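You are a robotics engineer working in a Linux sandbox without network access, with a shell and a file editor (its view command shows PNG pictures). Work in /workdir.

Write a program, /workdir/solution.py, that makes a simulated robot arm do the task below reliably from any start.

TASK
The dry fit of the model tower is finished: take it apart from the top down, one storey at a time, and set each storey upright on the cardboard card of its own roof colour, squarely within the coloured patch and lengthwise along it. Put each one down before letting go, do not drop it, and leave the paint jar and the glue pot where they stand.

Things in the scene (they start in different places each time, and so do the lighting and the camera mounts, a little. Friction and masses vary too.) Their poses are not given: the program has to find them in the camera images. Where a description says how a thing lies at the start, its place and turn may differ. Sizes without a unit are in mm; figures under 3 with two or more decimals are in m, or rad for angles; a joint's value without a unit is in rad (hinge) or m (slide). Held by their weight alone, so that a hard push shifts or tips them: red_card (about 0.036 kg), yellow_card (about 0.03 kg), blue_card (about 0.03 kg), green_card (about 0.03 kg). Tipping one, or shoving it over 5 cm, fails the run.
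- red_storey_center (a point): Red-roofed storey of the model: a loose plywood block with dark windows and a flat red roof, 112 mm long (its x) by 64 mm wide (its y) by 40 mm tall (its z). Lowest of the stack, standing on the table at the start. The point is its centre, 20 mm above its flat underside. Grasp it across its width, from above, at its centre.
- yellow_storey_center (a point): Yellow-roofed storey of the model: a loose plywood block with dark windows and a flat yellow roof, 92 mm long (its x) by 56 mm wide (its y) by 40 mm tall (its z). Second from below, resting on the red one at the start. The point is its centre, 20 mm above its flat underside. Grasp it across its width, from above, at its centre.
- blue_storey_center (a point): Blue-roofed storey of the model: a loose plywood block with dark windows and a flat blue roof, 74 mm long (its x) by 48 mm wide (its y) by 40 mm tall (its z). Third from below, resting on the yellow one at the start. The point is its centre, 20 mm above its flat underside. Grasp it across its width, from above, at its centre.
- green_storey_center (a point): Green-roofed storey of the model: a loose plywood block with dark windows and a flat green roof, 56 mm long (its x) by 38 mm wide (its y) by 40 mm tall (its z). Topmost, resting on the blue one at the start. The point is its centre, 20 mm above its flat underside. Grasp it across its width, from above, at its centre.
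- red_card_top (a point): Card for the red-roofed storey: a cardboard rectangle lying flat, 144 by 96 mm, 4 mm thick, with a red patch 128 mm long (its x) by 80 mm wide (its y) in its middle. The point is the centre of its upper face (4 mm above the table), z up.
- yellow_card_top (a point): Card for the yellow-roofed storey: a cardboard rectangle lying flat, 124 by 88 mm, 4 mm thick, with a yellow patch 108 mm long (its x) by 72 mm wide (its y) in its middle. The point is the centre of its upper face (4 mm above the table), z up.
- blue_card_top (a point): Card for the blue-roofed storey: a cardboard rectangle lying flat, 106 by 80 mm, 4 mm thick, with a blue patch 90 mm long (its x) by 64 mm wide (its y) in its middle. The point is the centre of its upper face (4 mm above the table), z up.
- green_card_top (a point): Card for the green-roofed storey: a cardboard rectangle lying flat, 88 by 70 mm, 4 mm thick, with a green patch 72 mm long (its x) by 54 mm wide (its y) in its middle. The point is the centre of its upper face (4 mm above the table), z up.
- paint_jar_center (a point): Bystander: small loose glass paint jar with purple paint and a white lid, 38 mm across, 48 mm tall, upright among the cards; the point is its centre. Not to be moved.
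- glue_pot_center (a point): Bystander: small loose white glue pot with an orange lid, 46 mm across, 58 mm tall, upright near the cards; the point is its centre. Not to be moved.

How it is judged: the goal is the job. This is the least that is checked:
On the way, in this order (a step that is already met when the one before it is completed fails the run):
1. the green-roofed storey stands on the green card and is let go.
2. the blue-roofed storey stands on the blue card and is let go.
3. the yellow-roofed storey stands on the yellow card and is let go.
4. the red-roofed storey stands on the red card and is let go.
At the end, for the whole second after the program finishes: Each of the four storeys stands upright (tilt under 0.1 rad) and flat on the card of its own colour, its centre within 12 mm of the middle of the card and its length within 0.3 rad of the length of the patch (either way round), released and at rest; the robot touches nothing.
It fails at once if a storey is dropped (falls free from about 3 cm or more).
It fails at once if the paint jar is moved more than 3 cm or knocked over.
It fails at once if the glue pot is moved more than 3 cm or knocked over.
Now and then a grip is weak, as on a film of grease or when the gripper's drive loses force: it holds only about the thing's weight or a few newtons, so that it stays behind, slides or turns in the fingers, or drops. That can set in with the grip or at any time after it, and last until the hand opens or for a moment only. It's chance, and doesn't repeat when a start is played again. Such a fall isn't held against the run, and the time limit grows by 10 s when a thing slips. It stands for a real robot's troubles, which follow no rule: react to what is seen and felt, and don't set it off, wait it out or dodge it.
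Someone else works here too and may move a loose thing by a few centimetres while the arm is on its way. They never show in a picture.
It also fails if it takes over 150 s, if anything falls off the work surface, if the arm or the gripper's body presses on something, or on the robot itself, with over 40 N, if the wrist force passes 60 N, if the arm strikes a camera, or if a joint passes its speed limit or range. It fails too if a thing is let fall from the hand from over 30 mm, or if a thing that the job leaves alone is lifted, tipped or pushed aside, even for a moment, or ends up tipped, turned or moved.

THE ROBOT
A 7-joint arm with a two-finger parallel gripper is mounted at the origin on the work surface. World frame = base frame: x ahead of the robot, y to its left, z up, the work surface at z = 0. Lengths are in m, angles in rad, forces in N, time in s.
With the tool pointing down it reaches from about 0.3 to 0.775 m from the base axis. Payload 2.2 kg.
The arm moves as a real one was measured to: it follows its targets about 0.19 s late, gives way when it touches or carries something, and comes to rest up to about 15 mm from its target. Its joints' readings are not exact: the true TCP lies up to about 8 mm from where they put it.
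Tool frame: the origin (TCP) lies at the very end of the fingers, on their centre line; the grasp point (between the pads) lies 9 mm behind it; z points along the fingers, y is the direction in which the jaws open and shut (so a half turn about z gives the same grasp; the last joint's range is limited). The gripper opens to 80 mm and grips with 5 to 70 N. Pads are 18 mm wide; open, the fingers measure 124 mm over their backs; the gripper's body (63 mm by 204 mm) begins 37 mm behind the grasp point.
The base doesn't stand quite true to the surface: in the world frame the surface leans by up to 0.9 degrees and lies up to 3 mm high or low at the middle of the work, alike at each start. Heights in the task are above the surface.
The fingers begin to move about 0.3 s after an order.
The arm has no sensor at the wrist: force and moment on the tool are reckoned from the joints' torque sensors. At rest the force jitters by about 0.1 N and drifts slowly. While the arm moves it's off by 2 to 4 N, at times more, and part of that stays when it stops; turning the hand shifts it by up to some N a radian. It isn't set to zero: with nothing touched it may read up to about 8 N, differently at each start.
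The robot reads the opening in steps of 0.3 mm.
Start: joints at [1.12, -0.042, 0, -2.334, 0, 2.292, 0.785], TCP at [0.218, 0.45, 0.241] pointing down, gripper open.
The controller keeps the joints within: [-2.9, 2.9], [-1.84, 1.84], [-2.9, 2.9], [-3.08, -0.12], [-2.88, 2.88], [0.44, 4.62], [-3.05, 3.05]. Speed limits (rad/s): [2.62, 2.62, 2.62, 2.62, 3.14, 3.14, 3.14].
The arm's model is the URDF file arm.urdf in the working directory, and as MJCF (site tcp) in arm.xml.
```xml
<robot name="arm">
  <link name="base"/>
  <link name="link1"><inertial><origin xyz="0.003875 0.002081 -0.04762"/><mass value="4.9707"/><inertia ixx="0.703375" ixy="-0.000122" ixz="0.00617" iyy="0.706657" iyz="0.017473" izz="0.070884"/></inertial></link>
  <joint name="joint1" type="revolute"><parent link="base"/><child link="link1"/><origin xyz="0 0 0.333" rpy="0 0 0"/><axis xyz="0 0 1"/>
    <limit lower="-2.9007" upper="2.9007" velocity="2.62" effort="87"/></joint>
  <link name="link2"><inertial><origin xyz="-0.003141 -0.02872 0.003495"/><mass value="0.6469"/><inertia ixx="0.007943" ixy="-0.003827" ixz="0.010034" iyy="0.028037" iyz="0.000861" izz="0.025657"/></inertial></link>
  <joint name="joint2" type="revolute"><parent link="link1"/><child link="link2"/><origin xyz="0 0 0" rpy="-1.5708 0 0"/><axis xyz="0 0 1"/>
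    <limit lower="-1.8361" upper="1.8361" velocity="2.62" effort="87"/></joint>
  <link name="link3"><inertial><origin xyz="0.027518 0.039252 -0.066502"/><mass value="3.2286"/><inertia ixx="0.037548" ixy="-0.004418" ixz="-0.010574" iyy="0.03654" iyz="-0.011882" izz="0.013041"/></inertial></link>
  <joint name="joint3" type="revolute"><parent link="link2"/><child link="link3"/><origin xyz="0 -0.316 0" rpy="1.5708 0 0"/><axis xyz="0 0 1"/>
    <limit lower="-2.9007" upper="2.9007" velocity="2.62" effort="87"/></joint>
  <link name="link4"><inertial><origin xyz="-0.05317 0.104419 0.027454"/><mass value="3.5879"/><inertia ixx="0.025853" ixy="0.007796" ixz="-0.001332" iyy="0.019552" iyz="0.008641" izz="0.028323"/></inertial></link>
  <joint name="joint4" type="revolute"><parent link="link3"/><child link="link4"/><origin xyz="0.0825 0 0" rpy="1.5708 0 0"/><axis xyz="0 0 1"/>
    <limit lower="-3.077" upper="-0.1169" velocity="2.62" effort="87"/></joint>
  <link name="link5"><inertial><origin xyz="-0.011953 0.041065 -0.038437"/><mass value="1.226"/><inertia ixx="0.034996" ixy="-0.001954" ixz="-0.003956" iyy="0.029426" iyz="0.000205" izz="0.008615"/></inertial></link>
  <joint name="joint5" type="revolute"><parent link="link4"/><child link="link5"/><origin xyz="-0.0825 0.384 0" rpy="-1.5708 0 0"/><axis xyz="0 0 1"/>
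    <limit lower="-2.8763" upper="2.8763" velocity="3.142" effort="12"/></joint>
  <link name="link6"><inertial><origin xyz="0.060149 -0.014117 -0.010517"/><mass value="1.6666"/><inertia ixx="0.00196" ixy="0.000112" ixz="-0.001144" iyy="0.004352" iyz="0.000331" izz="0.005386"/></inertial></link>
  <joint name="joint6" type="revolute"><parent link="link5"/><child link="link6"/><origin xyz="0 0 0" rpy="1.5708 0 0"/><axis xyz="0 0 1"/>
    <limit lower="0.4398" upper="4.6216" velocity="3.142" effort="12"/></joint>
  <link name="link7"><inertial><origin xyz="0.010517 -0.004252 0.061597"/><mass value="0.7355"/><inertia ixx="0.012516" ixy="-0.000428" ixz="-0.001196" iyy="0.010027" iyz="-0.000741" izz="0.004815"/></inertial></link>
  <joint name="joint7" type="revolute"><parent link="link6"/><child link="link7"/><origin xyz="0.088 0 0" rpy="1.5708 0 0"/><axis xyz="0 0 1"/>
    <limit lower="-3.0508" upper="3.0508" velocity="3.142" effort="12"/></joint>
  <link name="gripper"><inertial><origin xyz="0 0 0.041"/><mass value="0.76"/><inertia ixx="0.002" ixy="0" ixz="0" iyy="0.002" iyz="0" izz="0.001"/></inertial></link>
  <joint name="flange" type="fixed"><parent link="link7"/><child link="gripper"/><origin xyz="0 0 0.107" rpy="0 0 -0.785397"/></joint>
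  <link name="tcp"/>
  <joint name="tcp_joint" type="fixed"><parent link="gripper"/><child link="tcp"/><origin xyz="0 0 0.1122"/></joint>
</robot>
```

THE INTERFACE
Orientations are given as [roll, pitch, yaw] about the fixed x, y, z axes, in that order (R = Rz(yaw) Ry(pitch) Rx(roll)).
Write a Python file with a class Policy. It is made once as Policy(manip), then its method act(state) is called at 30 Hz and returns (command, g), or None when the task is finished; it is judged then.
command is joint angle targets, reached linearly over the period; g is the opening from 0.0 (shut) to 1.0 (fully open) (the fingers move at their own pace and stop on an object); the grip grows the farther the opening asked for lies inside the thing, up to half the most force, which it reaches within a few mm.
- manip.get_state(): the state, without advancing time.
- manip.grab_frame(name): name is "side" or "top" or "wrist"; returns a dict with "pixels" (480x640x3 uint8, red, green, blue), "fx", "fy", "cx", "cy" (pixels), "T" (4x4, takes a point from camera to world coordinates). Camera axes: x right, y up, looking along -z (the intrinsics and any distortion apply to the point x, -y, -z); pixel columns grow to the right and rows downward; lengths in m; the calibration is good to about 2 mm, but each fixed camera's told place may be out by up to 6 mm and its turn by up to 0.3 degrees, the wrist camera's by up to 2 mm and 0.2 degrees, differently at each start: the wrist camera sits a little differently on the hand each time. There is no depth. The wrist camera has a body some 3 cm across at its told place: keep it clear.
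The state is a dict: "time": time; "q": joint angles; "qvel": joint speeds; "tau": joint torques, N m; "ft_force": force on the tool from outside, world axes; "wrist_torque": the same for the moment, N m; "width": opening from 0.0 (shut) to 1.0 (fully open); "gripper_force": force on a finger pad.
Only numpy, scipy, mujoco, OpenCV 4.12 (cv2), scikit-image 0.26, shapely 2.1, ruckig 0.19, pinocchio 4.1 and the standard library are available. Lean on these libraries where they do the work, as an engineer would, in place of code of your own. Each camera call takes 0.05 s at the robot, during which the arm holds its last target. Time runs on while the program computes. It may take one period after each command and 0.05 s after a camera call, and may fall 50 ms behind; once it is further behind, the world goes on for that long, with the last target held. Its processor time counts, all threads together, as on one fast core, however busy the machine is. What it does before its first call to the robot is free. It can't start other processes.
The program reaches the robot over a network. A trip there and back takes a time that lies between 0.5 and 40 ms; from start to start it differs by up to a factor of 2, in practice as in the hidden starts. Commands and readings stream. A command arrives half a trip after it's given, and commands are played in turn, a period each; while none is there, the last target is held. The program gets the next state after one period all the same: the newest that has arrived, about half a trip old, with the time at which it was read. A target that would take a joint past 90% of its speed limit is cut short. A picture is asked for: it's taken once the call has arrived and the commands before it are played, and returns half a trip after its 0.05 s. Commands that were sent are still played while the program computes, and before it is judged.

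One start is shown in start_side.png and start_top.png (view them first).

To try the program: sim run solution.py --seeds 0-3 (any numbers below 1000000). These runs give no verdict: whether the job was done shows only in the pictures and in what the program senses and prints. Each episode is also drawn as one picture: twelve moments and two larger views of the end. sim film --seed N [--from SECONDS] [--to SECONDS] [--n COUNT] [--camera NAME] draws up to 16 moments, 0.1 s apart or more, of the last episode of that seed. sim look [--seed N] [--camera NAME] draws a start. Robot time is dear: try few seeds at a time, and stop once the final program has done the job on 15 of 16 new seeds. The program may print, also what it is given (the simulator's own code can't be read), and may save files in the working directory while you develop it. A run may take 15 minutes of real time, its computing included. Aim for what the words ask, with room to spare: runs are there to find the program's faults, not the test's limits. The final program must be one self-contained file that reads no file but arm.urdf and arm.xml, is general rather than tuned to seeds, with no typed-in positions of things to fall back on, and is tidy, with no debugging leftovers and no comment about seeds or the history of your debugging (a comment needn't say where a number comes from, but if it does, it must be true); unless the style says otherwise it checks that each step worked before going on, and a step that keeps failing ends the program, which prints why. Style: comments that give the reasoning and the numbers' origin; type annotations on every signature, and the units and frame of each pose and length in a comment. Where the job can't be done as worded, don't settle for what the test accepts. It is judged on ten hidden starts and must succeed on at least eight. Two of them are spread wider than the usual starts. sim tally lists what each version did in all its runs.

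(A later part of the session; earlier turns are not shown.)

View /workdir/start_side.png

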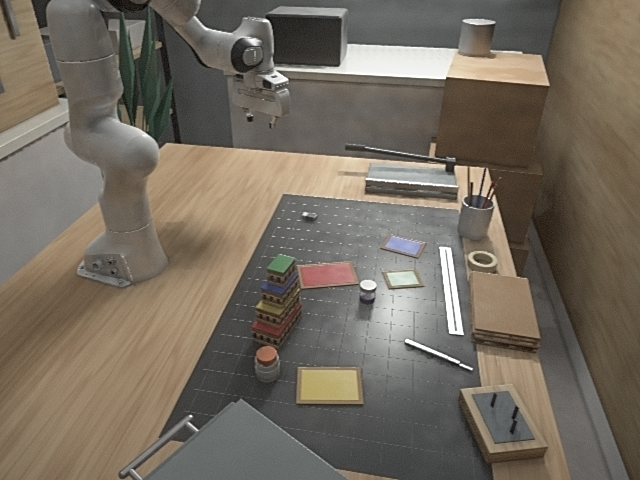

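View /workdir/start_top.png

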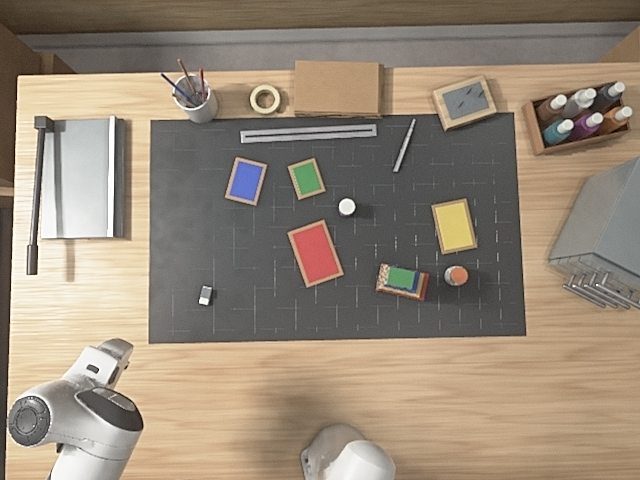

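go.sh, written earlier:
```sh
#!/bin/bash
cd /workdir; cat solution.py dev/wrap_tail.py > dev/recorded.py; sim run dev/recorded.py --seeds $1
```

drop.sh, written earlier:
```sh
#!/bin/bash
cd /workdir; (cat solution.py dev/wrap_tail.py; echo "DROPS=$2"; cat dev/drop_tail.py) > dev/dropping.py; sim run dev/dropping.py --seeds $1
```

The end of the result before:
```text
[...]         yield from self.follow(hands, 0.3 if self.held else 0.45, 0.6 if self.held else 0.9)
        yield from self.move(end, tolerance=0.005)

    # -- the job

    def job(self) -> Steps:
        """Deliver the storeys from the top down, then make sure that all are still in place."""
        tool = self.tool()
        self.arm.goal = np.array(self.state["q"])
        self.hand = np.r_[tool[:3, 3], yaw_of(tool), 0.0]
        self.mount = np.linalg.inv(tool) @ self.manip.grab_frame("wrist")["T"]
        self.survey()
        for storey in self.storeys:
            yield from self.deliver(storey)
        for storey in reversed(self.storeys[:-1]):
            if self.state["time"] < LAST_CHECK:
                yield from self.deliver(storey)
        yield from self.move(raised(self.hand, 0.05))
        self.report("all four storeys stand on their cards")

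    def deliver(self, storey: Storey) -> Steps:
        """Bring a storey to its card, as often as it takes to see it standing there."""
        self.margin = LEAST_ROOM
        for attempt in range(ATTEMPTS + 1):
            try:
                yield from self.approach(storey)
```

```bash
cd /workdir && sed -n 1,600p solution.py
```

```bash
cd /workdir && sed -n 600,1250p solution.py
```

```bash
cd /workdir && cat dev/go.sh dev/drop.sh; sim tally
```

```text
"""Take the model tower apart from the top and set each storey on the card of its colour.

The top camera gives the rough layout. Every grasp and every placement is then measured with
the wrist camera, so that the errors of the joint readings and of the fixed camera drop out.

Units are m, rad, N and s. "World" is the base frame as the joint readings give it. A *pose* is
a 4x4 matrix from a thing's frame to the world, unless another frame is named. A storey's frame
lies in the middle of its roof, a card's in the middle of its upper face; x runs lengthwise and
z up. A *hand* is [x, y, z, yaw, pitch]: the TCP in the world, the heading of the tool's x axis
(not wrapped, as it stands for the last joint's angle) and the turn about the jaws' axis, which
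is zero with the fingers pointing down.
"""
from __future__ import annotations

import contextlib
import copy
import functools
import itertools
from dataclasses import dataclass, field
from typing import Any, Callable, Generator, Sequence

import cv2
import mujoco
import numpy as np
import ruckig
import shapely
from scipy.ndimage import gaussian_filter1d
from scipy.optimize import least_squares
from scipy.spatial.transform import Rotation

Array = np.ndarray
Steps = Generator[None, None, Any]  # yields once per control period

PERIOD = 1 / 30

# Sizes from the task, m.
STOREY_HEIGHT = 0.040
CARD_THICKNESS = 0.004
PATCH_MARGIN = 0.008  # by which a patch overlaps its storey on every side
FULL_OPENING = 0.080
FINGER_THICKNESS = 0.022  # (124 mm over the backs - 80 mm opening) / 2
BODY_SIZE = (0.063, 0.204)  # along the tool's x and y
BODY_RISE = 0.046  # above the TCP: 9 mm to the grasp point and 37 mm more
CAMERA_RADIUS = 0.015

# Heights, m.
# TCP below the roof. The pads cover the storey's centre with the grasp point 6 mm above it,
# which keeps the gripper's body over the glue pot (58 mm) even with the storey on the table.
GRASP_DEPTH = 0.023
SHALLOW_DEPTH = 0.007  # instead, to keep the body over two storeys (80 mm) beside a card
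FAR_LOOK = 0.075  # TCP over a roof: it stays in view when it is a few cm from where expected
NEAR_LOOK = 0.040  # TCP over a roof: about the lowest from which the longest roof is all in view
SEEK_HEIGHT = 0.24  # TCP over the table: the view then spans about 0.3 by 0.5 m of it
TEST_LIFT = 0.015  # shows whether the storey comes along, yet is no height to fall from
CARRY_HEIGHT = 0.075  # underside over the table: clears the glue pot by 17 mm
OVERPASS = 0.02  # over anything near the way; the arm sags by up to 11 mm while it moves
HOVER = 0.010  # underside over the card for the last look

# A storey counts as seated if it is all on the patch, and well inside the task's 12 mm and 0.3 rad.
SEATED_OFFSET = 0.007  # m
SEATED_TURN = 0.1  # rad

JAW_PLAY = 0.016  # m that the jaws open beyond a storey: all there is for the widest one
LEAST_ROOM = 0.003  # m between the hand, taken as full boxes, and other things
SQUEEZE = 0.012  # m asked for inside the storey: full grip, and the jaws close in if it is lost
WEAK_GRIP = 22.0  # N on a pad; a sound grip reads 35
CONTACT_FORCE = 3.5  # N; the reading wanders by 1 to 2 N in slow vertical moves
BUMP_FORCE = 9.0  # N; above the reading's error in any move, far below the limits
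ATTEMPTS = 5  # per storey
LAST_CHECK = 125.0  # s; a second look begun later could not be acted on within the 150 s


class Setback(Exception):
    """A step did not work; the hand is empty and the storey can be tried again."""


class Failure(Exception):
    """The job cannot go on."""


# ---------------------------------------------------------------------------------- geometry

def make_pose(position: Sequence[float], yaw: float = 0.0, pitch: float = 0.0,
              roll: float = 0.0) -> Array:
    """Pose at `position` (m), turned about the fixed x, y and z by roll, pitch and yaw (rad)."""
    pose = np.eye(4)
    pose[:3, :3] = Rotation.from_euler("xyz", [roll, pitch, yaw]).as_matrix()
    pose[:3, 3] = position
    return pose


def pose_grid(centre: Array, x: Sequence[float] = (0,), y: Sequence[float] = (0,),
              z: Sequence[float] = (0,), yaw: Sequence[float] = (0,),
              pitch: Sequence[float] = (0,)) -> Array:
    """All poses (n, 4, 4) that differ from `centre` by these m and rad in its own frame."""
    shifts = np.stack(np.meshgrid(x, y, z), -1).reshape(-1, 3)
    turns = Rotation.from_euler("yz", list(itertools.product(pitch, yaw))).as_matrix()
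    poses = np.tile(np.eye(4), (len(shifts), len(turns), 1, 1))
    poses[:, :, :3, :3] = turns
    poses[:, :, :3, 3] = shifts[:, None]
    return centre @ poses.reshape(-1, 4, 4)


def span(reach: float, step: float) -> Array:
    """Even steps from -reach to reach that include zero."""
    count = round(reach / step)
    return np.arange(-count, count + 1) * step


def transform(pose: Array, points: Array) -> Array:
    """Points (..., 3; m) taken from the frame of `pose` to its parent."""
    return points @ pose[:3, :3].T + pose[:3, 3]


def yaw_of(pose: Array) -> float:
    """Heading (rad) of the pose's x axis, taken from its y axis so that pitch has no effect."""
    return float(np.arctan2(-pose[0, 1], pose[1, 1]))


def pitch_of(pose: Array) -> float:
    """Turn (rad) about the pose's own y axis."""
    return float(np.arctan2(-pose[2, 0], pose[2, 2]))


def tilt_of(pose: Array) -> float:
    """Angle (rad) between the pose's z axis and the vertical."""
    return float(np.arccos(np.clip(pose[2, 2], -1, 1)))


def levelled(pose: Array) -> Array:
    """The pose without its tilt."""
    return make_pose(pose[:3, 3], yaw_of(pose))


def half_turn_wrap(angle: float) -> float:
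    """The angle (rad) brought within a quarter turn of zero, for things alike either way round."""
    return (angle + np.pi / 2) % np.pi - np.pi / 2


def hand_pose(hand: Array) -> Array:
    """World pose of the *upright tool frame*: the tool frame with y and z reversed."""
    return make_pose(hand[:3], hand[3], hand[4])


def raised(hand: Array, height: float) -> Array:
    """The hand moved up by `height` (m)."""
    return hand + [0, 0, height, 0, 0]


def box_corners(low: Sequence[float], high: Sequence[float]) -> Array:
    """The corners (8, 3; m) of a box along the axes."""
    return np.array(list(itertools.product(*zip(low, high))))


@dataclass(frozen=True)
class Prism:
    """An upright solid: its outline on the table and the heights it fills (m, world)."""
    outline: shapely.Geometry
    bottom: float
    top: float

    @classmethod
    def around(cls, points: Array) -> Prism:
        """The prism that encloses points (n, 3; m, world)."""
        return cls(shapely.MultiPoint(points[:, :2]).convex_hull,
                   points[:, 2].min(), points[:, 2].max())

    def gap(self, other: Prism) -> float:
        """Free room (m) between the two, sideways or in height; negative where they overlap."""
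        sideways = self.outline.distance(other.outline)
        if sideways == 0:
            sideways = -np.sqrt(self.outline.intersection(other.outline).area)
        return max(sideways, self.bottom - other.top, other.bottom - self.top)


UPRIGHT = np.diag([1.0, -1.0, -1.0, 1.0])  # reverses a frame's y and z


# ------------------------------------------------------------------------------------ vision

# How strongly a pixel shows a colour: differences of channels, which white glare leaves alone,
# formed so that wood, cardboard, the mat and the other colours come out near or below zero.
TINTS: dict[str, Callable[[Array, Array, Array], Array]] = {
    "red": lambda r, g, b: np.minimum(r - g, r - b) - 2 * np.maximum(g - b, 0),
    "yellow": lambda r, g, b: g - b - 1.3 * np.abs(r - g),
    "blue": lambda r, g, b: b - np.maximum(r, g),
    "green": lambda r, g, b: g - np.maximum(r, b),
    "orange": lambda r, g, b: np.minimum(1.5 * (r - g) - 1.3 * (g - b), 3 * (g - b)),
    "white": lambda r, g, b: np.minimum(np.minimum(r, g), b) - 2 * np.abs(r - b) - 110,
}
# Tints as a share of the brightness. Yellow, the weakest paint, was measured at 0.16 to 0.29,
# and the wood of the table at no more than 0.10.
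PAINT_TINT = 0.15  # the least that is expected of paint
CLEAR_TINT = 0.11  # above this a pixel shows the colour
FAINT_TINT = 0.07  # below this it does not, even allowing for glare


@dataclass(frozen=True)
class Face:
    """A flat coloured shape in the xy plane of its own frame; points in m."""
    colour: str
    rim: Array  # (n, 3) along its edge
    normals: Array  # (n, 3) outward at those points
    inside: Array  # (m, 3) spread over it

    @classmethod
    @functools.cache
    def rectangle(cls, colour: str, length: float, width: float) -> Face:
        """A rectangle with a rim point every 2 mm."""
        half = np.array([length, width, 0]) / 2
        rim, normals = [], []
        for axis, sign in itertools.product((0, 1), (1, -1)):
            normal, along = sign * np.eye(3)[axis], np.eye(3)[1 - axis]
            for step in span(half[1 - axis] - 0.0025, 0.002):
                rim.append(normal * half + step * along)
                normals.append(normal)
        grid = itertools.product(np.linspace(-0.85, 0.85, 7), np.linspace(-0.8, 0.8, 4), [0])
        return cls(colour, np.array(rim), np.array(normals), np.array(list(grid)) * half)

    @classmethod
    def disc(cls, colour: str, radius: float) -> Face:
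        """A round lid."""
        angles = np.linspace(0, 2 * np.pi, 48, endpoint=False)
        normals = np.c_[np.cos(angles), np.sin(angles), np.zeros_like(angles)]
        inside = np.vstack([share * radius * normals[::6] for share in (0.3, 0.7)])
        return cls(colour, radius * normals, normals, inside)


class View:
    """One picture with its calibration, and a mask of the pixels that something hides."""

    def __init__(self, frame: dict[str, Any]) -> None:
        self.pose = np.array(frame["T"])  # camera to world
        self.rgb = cv2.GaussianBlur(frame["pixels"].astype(np.float32), (0, 0), 0.7)
        self.lens = np.array([[frame["fx"], 0, frame["cx"]], [0, frame["fy"], frame["cy"]],
                              [0, 0, 1.0]])
        # World (m) to homogeneous pixels; the lens takes the camera's x, -y and -z.
        self.matrix = self.lens @ (UPRIGHT @ np.linalg.inv(self.pose))[:3]
        self.hidden = np.ones(self.rgb.shape[:2], np.uint8)
        self.hidden[3:-40, 3:-3] = 0  # up to 30 rows of a wrist picture show the gripper's body
        self.backdrop = np.zeros_like(self.hidden)  # where an edge may be lost against its colour

    def project(self, points: Array) -> Array:
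        """Pixels (..., 2) of points (..., 3; m, world)."""
        image = points @ self.matrix[:, :3].T + self.matrix[:, 3]
        return image[..., :2] / np.maximum(image[..., 2:], 0.005)

    def on_plane(self, pixels: Array, height: float) -> Array:
        """Points (n, 3; m, world) at z = `height` that pixels (n, 2) show."""
        rays = np.c_[pixels, np.ones(len(pixels))] @ np.linalg.inv(self.matrix[:, :3]).T
        eye = self.pose[:3, 3]
        return eye + rays * (height - eye[2]) / rays[:, 2:]

    def pixel_size(self, pose: Array) -> float:
        """The length (m) that a pixel covers at a world pose."""
        return float(np.linalg.norm(pose[:3, 3] - self.pose[:3, 3]) / self.lens[0, 0])

    def copy(self) -> View:
        """The same picture with masks of its own."""
        view = copy.copy(self)
        view.hidden, view.backdrop = self.hidden.copy(), self.backdrop.copy()
        return view

    def silhouette(self, corners: Array) -> Array:
        """Mask of the pixels that the convex solid with these corners (m, world) covers."""
        hull = cv2.convexHull(np.rint(self.project(corners)).astype(np.int32))
        return cv2.fillConvexPoly(np.zeros_like(self.hidden), hull, 1)

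    def hide(self, corners: Array) -> None:
        """Disregard what lies behind the convex solid with these corners (m, world)."""
        self.hidden |= self.silhouette(corners)

    def tint(self, colour: str) -> Array:
        """Per pixel, the strength of a colour as a share of the brightness; NaN where hidden."""
        r, g, b = cv2.split(self.rgb)
        tint = TINTS[colour](r, g, b) / (np.maximum(np.maximum(r, g), b) + 20)
        return np.where(self.hidden, np.nan, np.maximum(tint, 0)).astype(np.float32)

    def best_pose(self, face: Face, poses: Array) -> tuple[Array, float]:
        """The candidate that fits best, and its score: the share of the rim at which the colour
        is seen to end, less the share of the inside that is seen not to have the colour."""
        tint = self.tint(face.colour)

        def read(some: Array, points: Array) -> Array:
            cameras = (self.matrix @ some).astype(np.float32)
            u, v, depth = np.moveaxis(cameras @ np.c_[points, np.ones(len(points))].T
                                      .astype(np.float32), 1, 0)
            columns = np.clip(u / depth + 0.5, 0, tint.shape[1] - 1).astype(np.int32)
            rows = np.clip(v / depth + 0.5, 0, tint.shape[0] - 1).astype(np.int32)
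            return tint[rows, columns]

        # Most candidates are ruled out by a few points, which saves most of the work.
        likely = (read(poses, face.inside[::5]) < FAINT_TINT).sum(1) <= 1
        if not likely.any():
            return poses[0], 0.0
        poses = poses[likely]
        inside = read(poses, face.inside)
        level = np.nansum(inside, 1) / np.maximum(np.isfinite(inside).sum(1), 1)
        level = np.maximum(level, PAINT_TINT)[:, None]
        # The edge may lie 3 mm to either side, which bridges the steps between candidates,
        # or two pixels if that is more, which bridges the blur.
        rim, band = face.rim[::3], max(0.003, 2 * self.pixel_size(poses[0])) * face.normals[::3]
        drop = (read(poses, rim - band) - read(poses, rim + band)) / level
        scores = np.nan_to_num(np.clip(drop, 0, 1)).mean(1) - (inside < 0.4 * level).mean(1)
        return poses[scores.argmax()], float(scores.max())

    def edges(self, tint: Array, face: Face, pose: Array, reach: float
              ) -> tuple[Array, Array, Array, Array]:
        """Look across the rim, `reach` (m) each way, for the place where the colour ends.
        Per rim point: that pixel, the rim's normal in the picture, in view?, edge found?"""
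        pixels = self.project(transform(pose, face.rim))
        along = np.cross([0, 0, 1], face.normals) * 0.001
        tangents = self.project(transform(pose, face.rim + along)) - pixels
        per_mm = np.linalg.norm(tangents, axis=1, keepdims=True)
        normals = tangents[:, ::-1] * [-1, 1] / per_mm
        offsets = span(max(reach * 1000 * float(np.median(per_mm)), 2) + 2, 0.5)  # pixels
        lines = (pixels[:, None] + offsets[:, None] * normals[:, None]).astype(np.float32)
        profile = cv2.remap(tint, lines, None, cv2.INTER_LINEAR, borderMode=cv2.BORDER_REPLICATE)
        colours = cv2.remap(self.rgb, lines, None, cv2.INTER_LINEAR)
        # The tint tells which edge is meant; the sharper full colour tells just where it is.
< truncated lines 321-322 >
...x(1) + 4
        near = np.abs(np.arange(1, len(offsets) - 1) - peak[:, None]) <= 4
        weight = (np.linalg.norm(colours[:, 2:] - colours[:, :-2], axis=2) * near) ** 3 + 1e-6
        offset = weight @ offsets[1:-1] / weight.sum(1)
        middle = len(offsets) // 2
        in_view = np.isfinite(profile[:, middle - 4:middle + 5]).all(1)
        level = np.nan_to_num(profile[np.arange(len(peak)), peak - 4])
        found = in_view & (drop.max(1) > np.maximum(0.35 * level, 0.7 * FAINT_TINT))
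        return pixels + offset[:, None] * normals, normals, in_view, found

    def discount(self, patch: Face, pose: Array) -> None:
        """Allow for a patch at this world pose behind a roof of the same colour: its edges must
        not pass for the roof's, and the roof's cannot be seen against it."""
        pixels, _, _, found = self.edges(self.tint(patch.colour), patch, pose, 0.002)
        radius = round(0.0035 / self.pixel_size(pose))
        for u, v in np.rint(pixels[found]).astype(int).tolist():
            cv2.circle(self.hidden, (u, v), radius, 1, -1)
        self.backdrop |= self.silhouette(transform(pose, patch.rim + 0.002 * patch.normals))

    def refine(self, face: Face, guess: Array, slack: Sequence[float]) -> Array | None:
        """Fit a rectangle's pose to its edges; None unless they bear it out. `slack` is how far
        x, y, z (m), yaw, pitch and roll (rad) in the frame of `guess` may plausibly be off."""
        tint = self.tint(face.colour)

        def pose_at(change: Array) -> Array:
            step = change * slack
            return guess @ make_pose(step[:3], *step[3:])

        def misses(change: Array) -> Array:  # pixels
            rim = self.project(transform(pose_at(change), face.rim))
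            return ((rim - pixels) * normals).sum(1)

        change = np.zeros(6)
        for reach in (0.005, 0.003, 0.002):
            pixels, normals, in_view, found = self.edges(tint, face, pose_at(change), reach)
            if found.sum() < 10:
                return None
            change = least_squares(lambda c: np.r_[misses(c)[found], c], change, loss="soft_l1",
                                   f_scale=0.5, max_nfev=10, ftol=1e-3).x
        agree = found & (np.abs(misses(change)) < 2)
        excused = cv2.remap(self.backdrop, pixels.astype(np.float32)[None], None, 0)[0] > 0
        at_end = face.normals[:, 0] != 0
        # An end fixes x and a side fixes y; and nearly all edges that should show must show,
        # or a rectangle of the wrong size would fit into a corner.
        if (min(agree[at_end].sum(), agree[~at_end].sum()) < 4
                or agree.sum() < 0.75 * (agree | in_view & ~excused).sum()):
            return None
        return pose_at(change)

    def misfit(self, face: Face, pose: Array) -> float:
        """Mean distance (pixels) from the rim of a face at a world pose to the edges found."""
        pixels, _, _, found = self.edges(self.tint(face.colour), face, pose, 0.002)
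        misses = np.linalg.norm(pixels - self.project(transform(pose, face.rim)), axis=1)
        return float(np.minimum(misses[found], 2).sum() / max(found.sum(), 1))

    def locate(self, face: Face, poses: Array, slack: Sequence[float]) -> Array | None:
        """World pose of a rectangle: the best of the candidates, fitted to its edges."""
        guess, score = self.best_pose(face, poses)
        return self.refine(face, guess, slack) if score > 0.1 else None

    def search(self, face: Face, height: float, yaws: Sequence[float]) -> tuple[Array, float]:
        """Best world pose and score of a level face at z = `height`, anywhere in reach."""
        rows, columns = np.nonzero(self.tint(face.colour) > CLEAR_TINT)
        points = self.on_plane(np.c_[columns, rows], height)
        cells = np.unique(np.rint(points[:, :2] / 0.003) @ [1, 1j]) * 0.003  # x + iy
        # The arm reaches from 0.3 to 0.775 m; this leaves out the clutter beyond.
        cells = cells[(np.abs(np.abs(cells) - 0.54) < 0.28) & (cells.real > 0.1)]
        if not len(cells):
            return np.eye(4), 0.0
        poses = np.tile(pose_grid(make_pose([0, 0, height]), yaw=yaws), (len(cells), 1, 1, 1))
        poses[:, :, 0, 3], poses[:, :, 1, 3] = cells.real[:, None], cells.imag[:, None]
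        return self.best_pose(face, poses.reshape(-1, 4, 4))

    def quadrilaterals(self, face: Face) -> list[Array]:
        """World poses, at any height and tilt, that would give a rectangle the outline of one
        of the four-cornered blobs of its colour."""
        x, y, _ = face.rim.max(0)
        model = np.array([[x, y, 0], [-x, y, 0], [-x, -y, 0], [x, -y, 0]])
        blobs = (self.tint(face.colour) > CLEAR_TINT).astype(np.uint8)
        poses = []
        for contour in cv2.findContours(blobs, cv2.RETR_EXTERNAL, cv2.CHAIN_APPROX_SIMPLE)[0]:
            hull = cv2.convexHull(contour)
            if cv2.contourArea(contour) < 300 or len(hull) < 4:
                continue
            corners = cv2.approxPolyN(hull.astype(np.float32), 4).reshape(-1, 2).astype(float)
            if cv2.contourArea(corners.astype(np.float32), oriented=True) > 0:
                corners = corners[::-1]  # anticlockwise as seen from above, like the model
            for first in (0, 1):  # either pair of edges may be the ends
                _, turns, shifts, _ = cv2.solvePnPGeneric(
                    model, np.roll(corners, first, 0), self.lens, None, flags=cv2.SOLVEPNP_IPPE)
                for turn, shift in zip(turns, shifts):
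                    pose = make_pose(shift.ravel())
                    pose[:3, :3] = cv2.Rodrigues(turn)[0]
                    poses.append(self.pose @ UPRIGHT @ pose)
        return [pose for pose in poses if np.isfinite(pose).all()]


ANY_YAW = np.arange(0, np.pi, 0.07)  # rad; a step moves the longest rim's end by 2 mm at worst
# Slack for View.refine: x, y, z (m), yaw, pitch, roll (rad).
HEIGHT_KNOWN = (0.01, 0.01, 0.0003, 0.1, 0.001, 0.001)
HEIGHT_FREE = (0.01, 0.01, 0.005, 0.1, 0.001, 0.001)
TILT_FREE = (0.01, 0.01, 0.01, 0.1, 0.05, 0.05)
# A storey can slide and swing between the pads; in the other ways it keeps the slight skew
# with which it was gripped, as friction locks that in.
FRESH_GRIP = (0.005, 0.001, 0.005, 0.005, 0.02, 0.01)
IN_JAWS = (0.005, 0.0003, 0.005, 0.004, 0.03, 0.005)


# ------------------------------------------------------------------------------------- scene

class Storey:
    """A storey with its card, and what is known of where they are."""

    def __init__(self, colour: str, length: float, width: float) -> None:
        self.colour = colour
        self.length, self.width = length, width  # m along its frame's x, and y where the jaws shut
        self.pose = np.eye(4)  # world
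        self.card = np.eye(4)  # world
        self.in_tower = True  # not yet taken off it
        self.lost = False  # it fell from the jaws and has not been found yet
        self.fallen = False  # it lies as it fell, perhaps tilted

    @property
    def roof(self) -> Face:
        """The coloured roof, in the storey's frame."""
        return Face.rectangle(self.colour, self.length, self.width)

    @property
    def patch(self) -> Face:
        """The coloured patch, in the card's frame."""
        return Face.rectangle(self.colour, self.length + 2 * PATCH_MARGIN,
                              self.width + 2 * PATCH_MARGIN)

    def set_crosswise(self, crosswise: bool) -> None:
        """Lay the frames of storey and card so that the jaws span the length, or the width."""
        if crosswise != (self.length < self.width):
            quarter = make_pose([0, 0, 0], np.pi / 2)
            self.length, self.width = self.width, self.length
            self.pose, self.card = self.pose @ quarter, self.card @ quarter

    def corners(self, pose: Array, margin: float = 0.0) -> Array:
        """The block's corners (8, 3; m, world) at `pose`, grown by `margin` (m)."""
        high = np.array([self.length / 2, self.width / 2, 0]) + margin
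        return transform(pose, box_corners(-high - [0, 0, STOREY_HEIGHT], high))

    def seat(self) -> Array:
        """World pose of the storey when it stands in the middle of its card."""
        return self.card @ make_pose([0, 0, STOREY_HEIGHT])

    def seating_error(self) -> tuple[float, float]:
        """Distance (m) and turn (rad) between the storey and its seat."""
        return (float(np.linalg.norm(self.pose[:2, 3] - self.card[:2, 3])),
                abs(half_turn_wrap(yaw_of(self.pose) - yaw_of(self.card))))

    def seated(self) -> bool:
        """Whether it stands squarely within its patch."""
        offset, turn = self.seating_error()
        reach = np.abs(transform(np.linalg.inv(self.card), self.corners(self.pose)))[:, :2].max(0)
        overhang = (reach - np.array([self.length, self.width]) / 2).max()
        rise = abs(self.pose[2, 3] - self.seat()[2, 3])
        return bool(offset < SEATED_OFFSET and turn < SEATED_TURN and overhang < PATCH_MARGIN
                    and rise < STOREY_HEIGHT / 2)


@dataclass
class Bystander:
    """An upright pot that is to be left alone."""
    name: str
    lid: Face
    radius: float  # m
    height: float  # m
    place: Array = field(default_factory=lambda: np.zeros(2))  # x and y (m, world)


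# --------------------------------------------------------------------------------------- arm

class Arm:
    """Kinematics, and a servo that makes the soft arm come to rest where it is asked to.

    The arm acts like a spring to its targets, in the joints and at the tool, against dry
    friction. The numbers were fitted to logged motion. Offsetting the targets by most of the
    friction leaves little error and, unlike plain feedback, is stable despite the delay.
    """
    JOINT_STIFFNESS = np.array([57, 43, 72, 36, 50, 36, 14.0])  # N m / rad
    TOOL_STIFFNESS = np.array([385, 385, 385, 22, 22, 22.0])  # N / m and N m / rad
    FRICTION = np.array([1.1, 1.5, 1.0, 0.85, 1.1, 1.05, 0.43])  # N m
    SAG = np.array([0, 1.7, 0, -1.15, 0, -0.28, 0])  # N m of load that the arm does not balance

    def __init__(self) -> None:
        self.model = mujoco.MjModel.from_xml_path("arm.xml")
        self.data = mujoco.MjData(self.model)
        self.goal = np.zeros(7)  # joints, rad
        self.trim = np.zeros(7)  # N m, built up at rest against what friction is left
        self.still = 0.0  # s for which the goal has not changed

    def forward(self, q: Array) -> tuple[Array, Array]:
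        """World pose of the upright tool frame, and the TCP's Jacobian, for joints q (rad)."""
        self.data.qpos[:] = q
        mujoco.mj_kinematics(self.model, self.data)
        mujoco.mj_comPos(self.model, self.data)
        pose, jacobian = np.eye(4), np.zeros((6, 7))
        pose[:3, :3] = self.data.site_xmat[0].reshape(3, 3)
        pose[:3, 3] = self.data.site_xpos[0]
        mujoco.mj_jacSite(self.model, self.data, jacobian[:3], jacobian[3:], 0)
        return pose @ UPRIGHT, jacobian

    def aim(self, pose: Array) -> None:
        """Set the goal to the nearby joints that give this world pose, with joint 3 near zero."""
        q = self.goal.copy()
        for _ in range(4):
            now, jacobian = self.forward(q)
            turn = Rotation.from_matrix(pose[:3, :3] @ now[:3, :3].T).as_rotvec()
            rows = np.vstack([jacobian, 0.05 * np.eye(7)[2]])
            error = np.r_[pose[:3, 3] - now[:3, 3], turn, -0.05 * q[2]]
            q += np.linalg.solve(rows.T @ rows + 1e-4 * np.eye(7), rows.T @ error)
        low, high = self.model.jnt_range.T
        self.goal = np.clip(q, low + 0.08, high - 0.08)
        self.still = 0.0

    def command(self, state: dict[str, Any], trimming: bool) -> Array:
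        """Joint targets (rad) for this period."""
        q, speed = np.asarray(state["q"]), np.asarray(state["qvel"])
        error = self.goal - q - 0.1 * speed  # as it will be when the command takes effect
        self.still += PERIOD
        if trimming and self.still > 0.27:  # once the arm has had time to catch up
            push = np.clip(error / 0.003, -1, 1) * (np.abs(speed) < 0.01)
            self.trim = np.clip(self.trim + 1.2 * PERIOD * self.FRICTION * push,
                                -1.5 * self.FRICTION, 1.5 * self.FRICTION)
        elif self.still <= 0.27:
            self.trim *= 0.9
        jacobian = self.forward(q)[1]
        stiffness = np.diag(self.JOINT_STIFFNESS) + jacobian.T * self.TOOL_STIFFNESS @ jacobian
        torque = 0.9 * self.FRICTION * np.clip(error / 0.0015, -1, 1) + self.trim - self.SAG
        return self.goal + np.linalg.solve(stiffness, torque)


def last_joint(position: Array, yaw: float) -> float:
    """Angle (rad) of joint 7 with the tool pointing down at a position (m, world) and yaw."""
    return float(np.pi / 4 + np.arctan2(position[1], position[0]) - yaw)


def usable_yaws(pose: Array) -> list[float]:
    """The hand's yaws (rad) that lie along a thing at `pose` and leave joint 7 some room."""
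    yaws = half_turn_wrap(yaw_of(pose)) + np.pi * np.array([-1, 0, 1])
    return [float(yaw) for yaw in yaws if abs(last_joint(pose[:3, 3], yaw)) < 2.7]


def timed(length: float, speed: float, acceleration: float) -> list[float]:
    """Distances (m) covered after each period of a smooth move from rest to rest."""
    if length < 1e-5:
        return [length]
    request = ruckig.InputParameter(1)
    request.current_position, request.target_position = [0.0], [length]
    request.max_velocity, request.max_acceleration = [speed], [acceleration]
    trajectory = ruckig.Trajectory(1)
    for rise in (6.0, 5.83, 6.31):  # 1/s; ruckig can fail when a move lies just between two cases
        request.max_jerk = [rise * acceleration]
        with contextlib.suppress(ruckig.RuckigError):
            ruckig.Ruckig(1).calculate(request, trajectory)
            break
    else:
        raise Failure("no trajectory was found for a move")
    times = np.arange(PERIOD, trajectory.duration + PERIOD, PERIOD)
    return [trajectory.at_time(min(time, trajectory.duration))[0][0] for time in times]


def route(start: Array, end: Array, radius: float, obstacles: list[Prism]) -> Array:
    """A smooth way (n, 2; m, world) between two points that stays in reach and, where it can,
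    keeps a load of this `radius` (m) from passing over things that it might fall on."""
    t = np.linspace(0, 1, 60)[:, None]
    chord = end - start
    aside = np.array([-chord[1], chord[0]])
    bends = np.array(list(itertools.product(span(0.75, 0.15), repeat=2)))[:, :, None, None]
    bulge = 3 * t * (1 - t) * ((1 - t) * bends[:, 0] + t * bends[:, 1])  # cubic Bezier curves
    ways = start + t * chord + bulge * aside
    rate = np.ones(ways.shape[:2])  # cost per metre
    points = shapely.points(ways)
    for obstacle in obstacles:
        rate += 4 * np.clip(1 - (shapely.distance(obstacle.outline, points) - radius) / 0.03, 0, 2)
```

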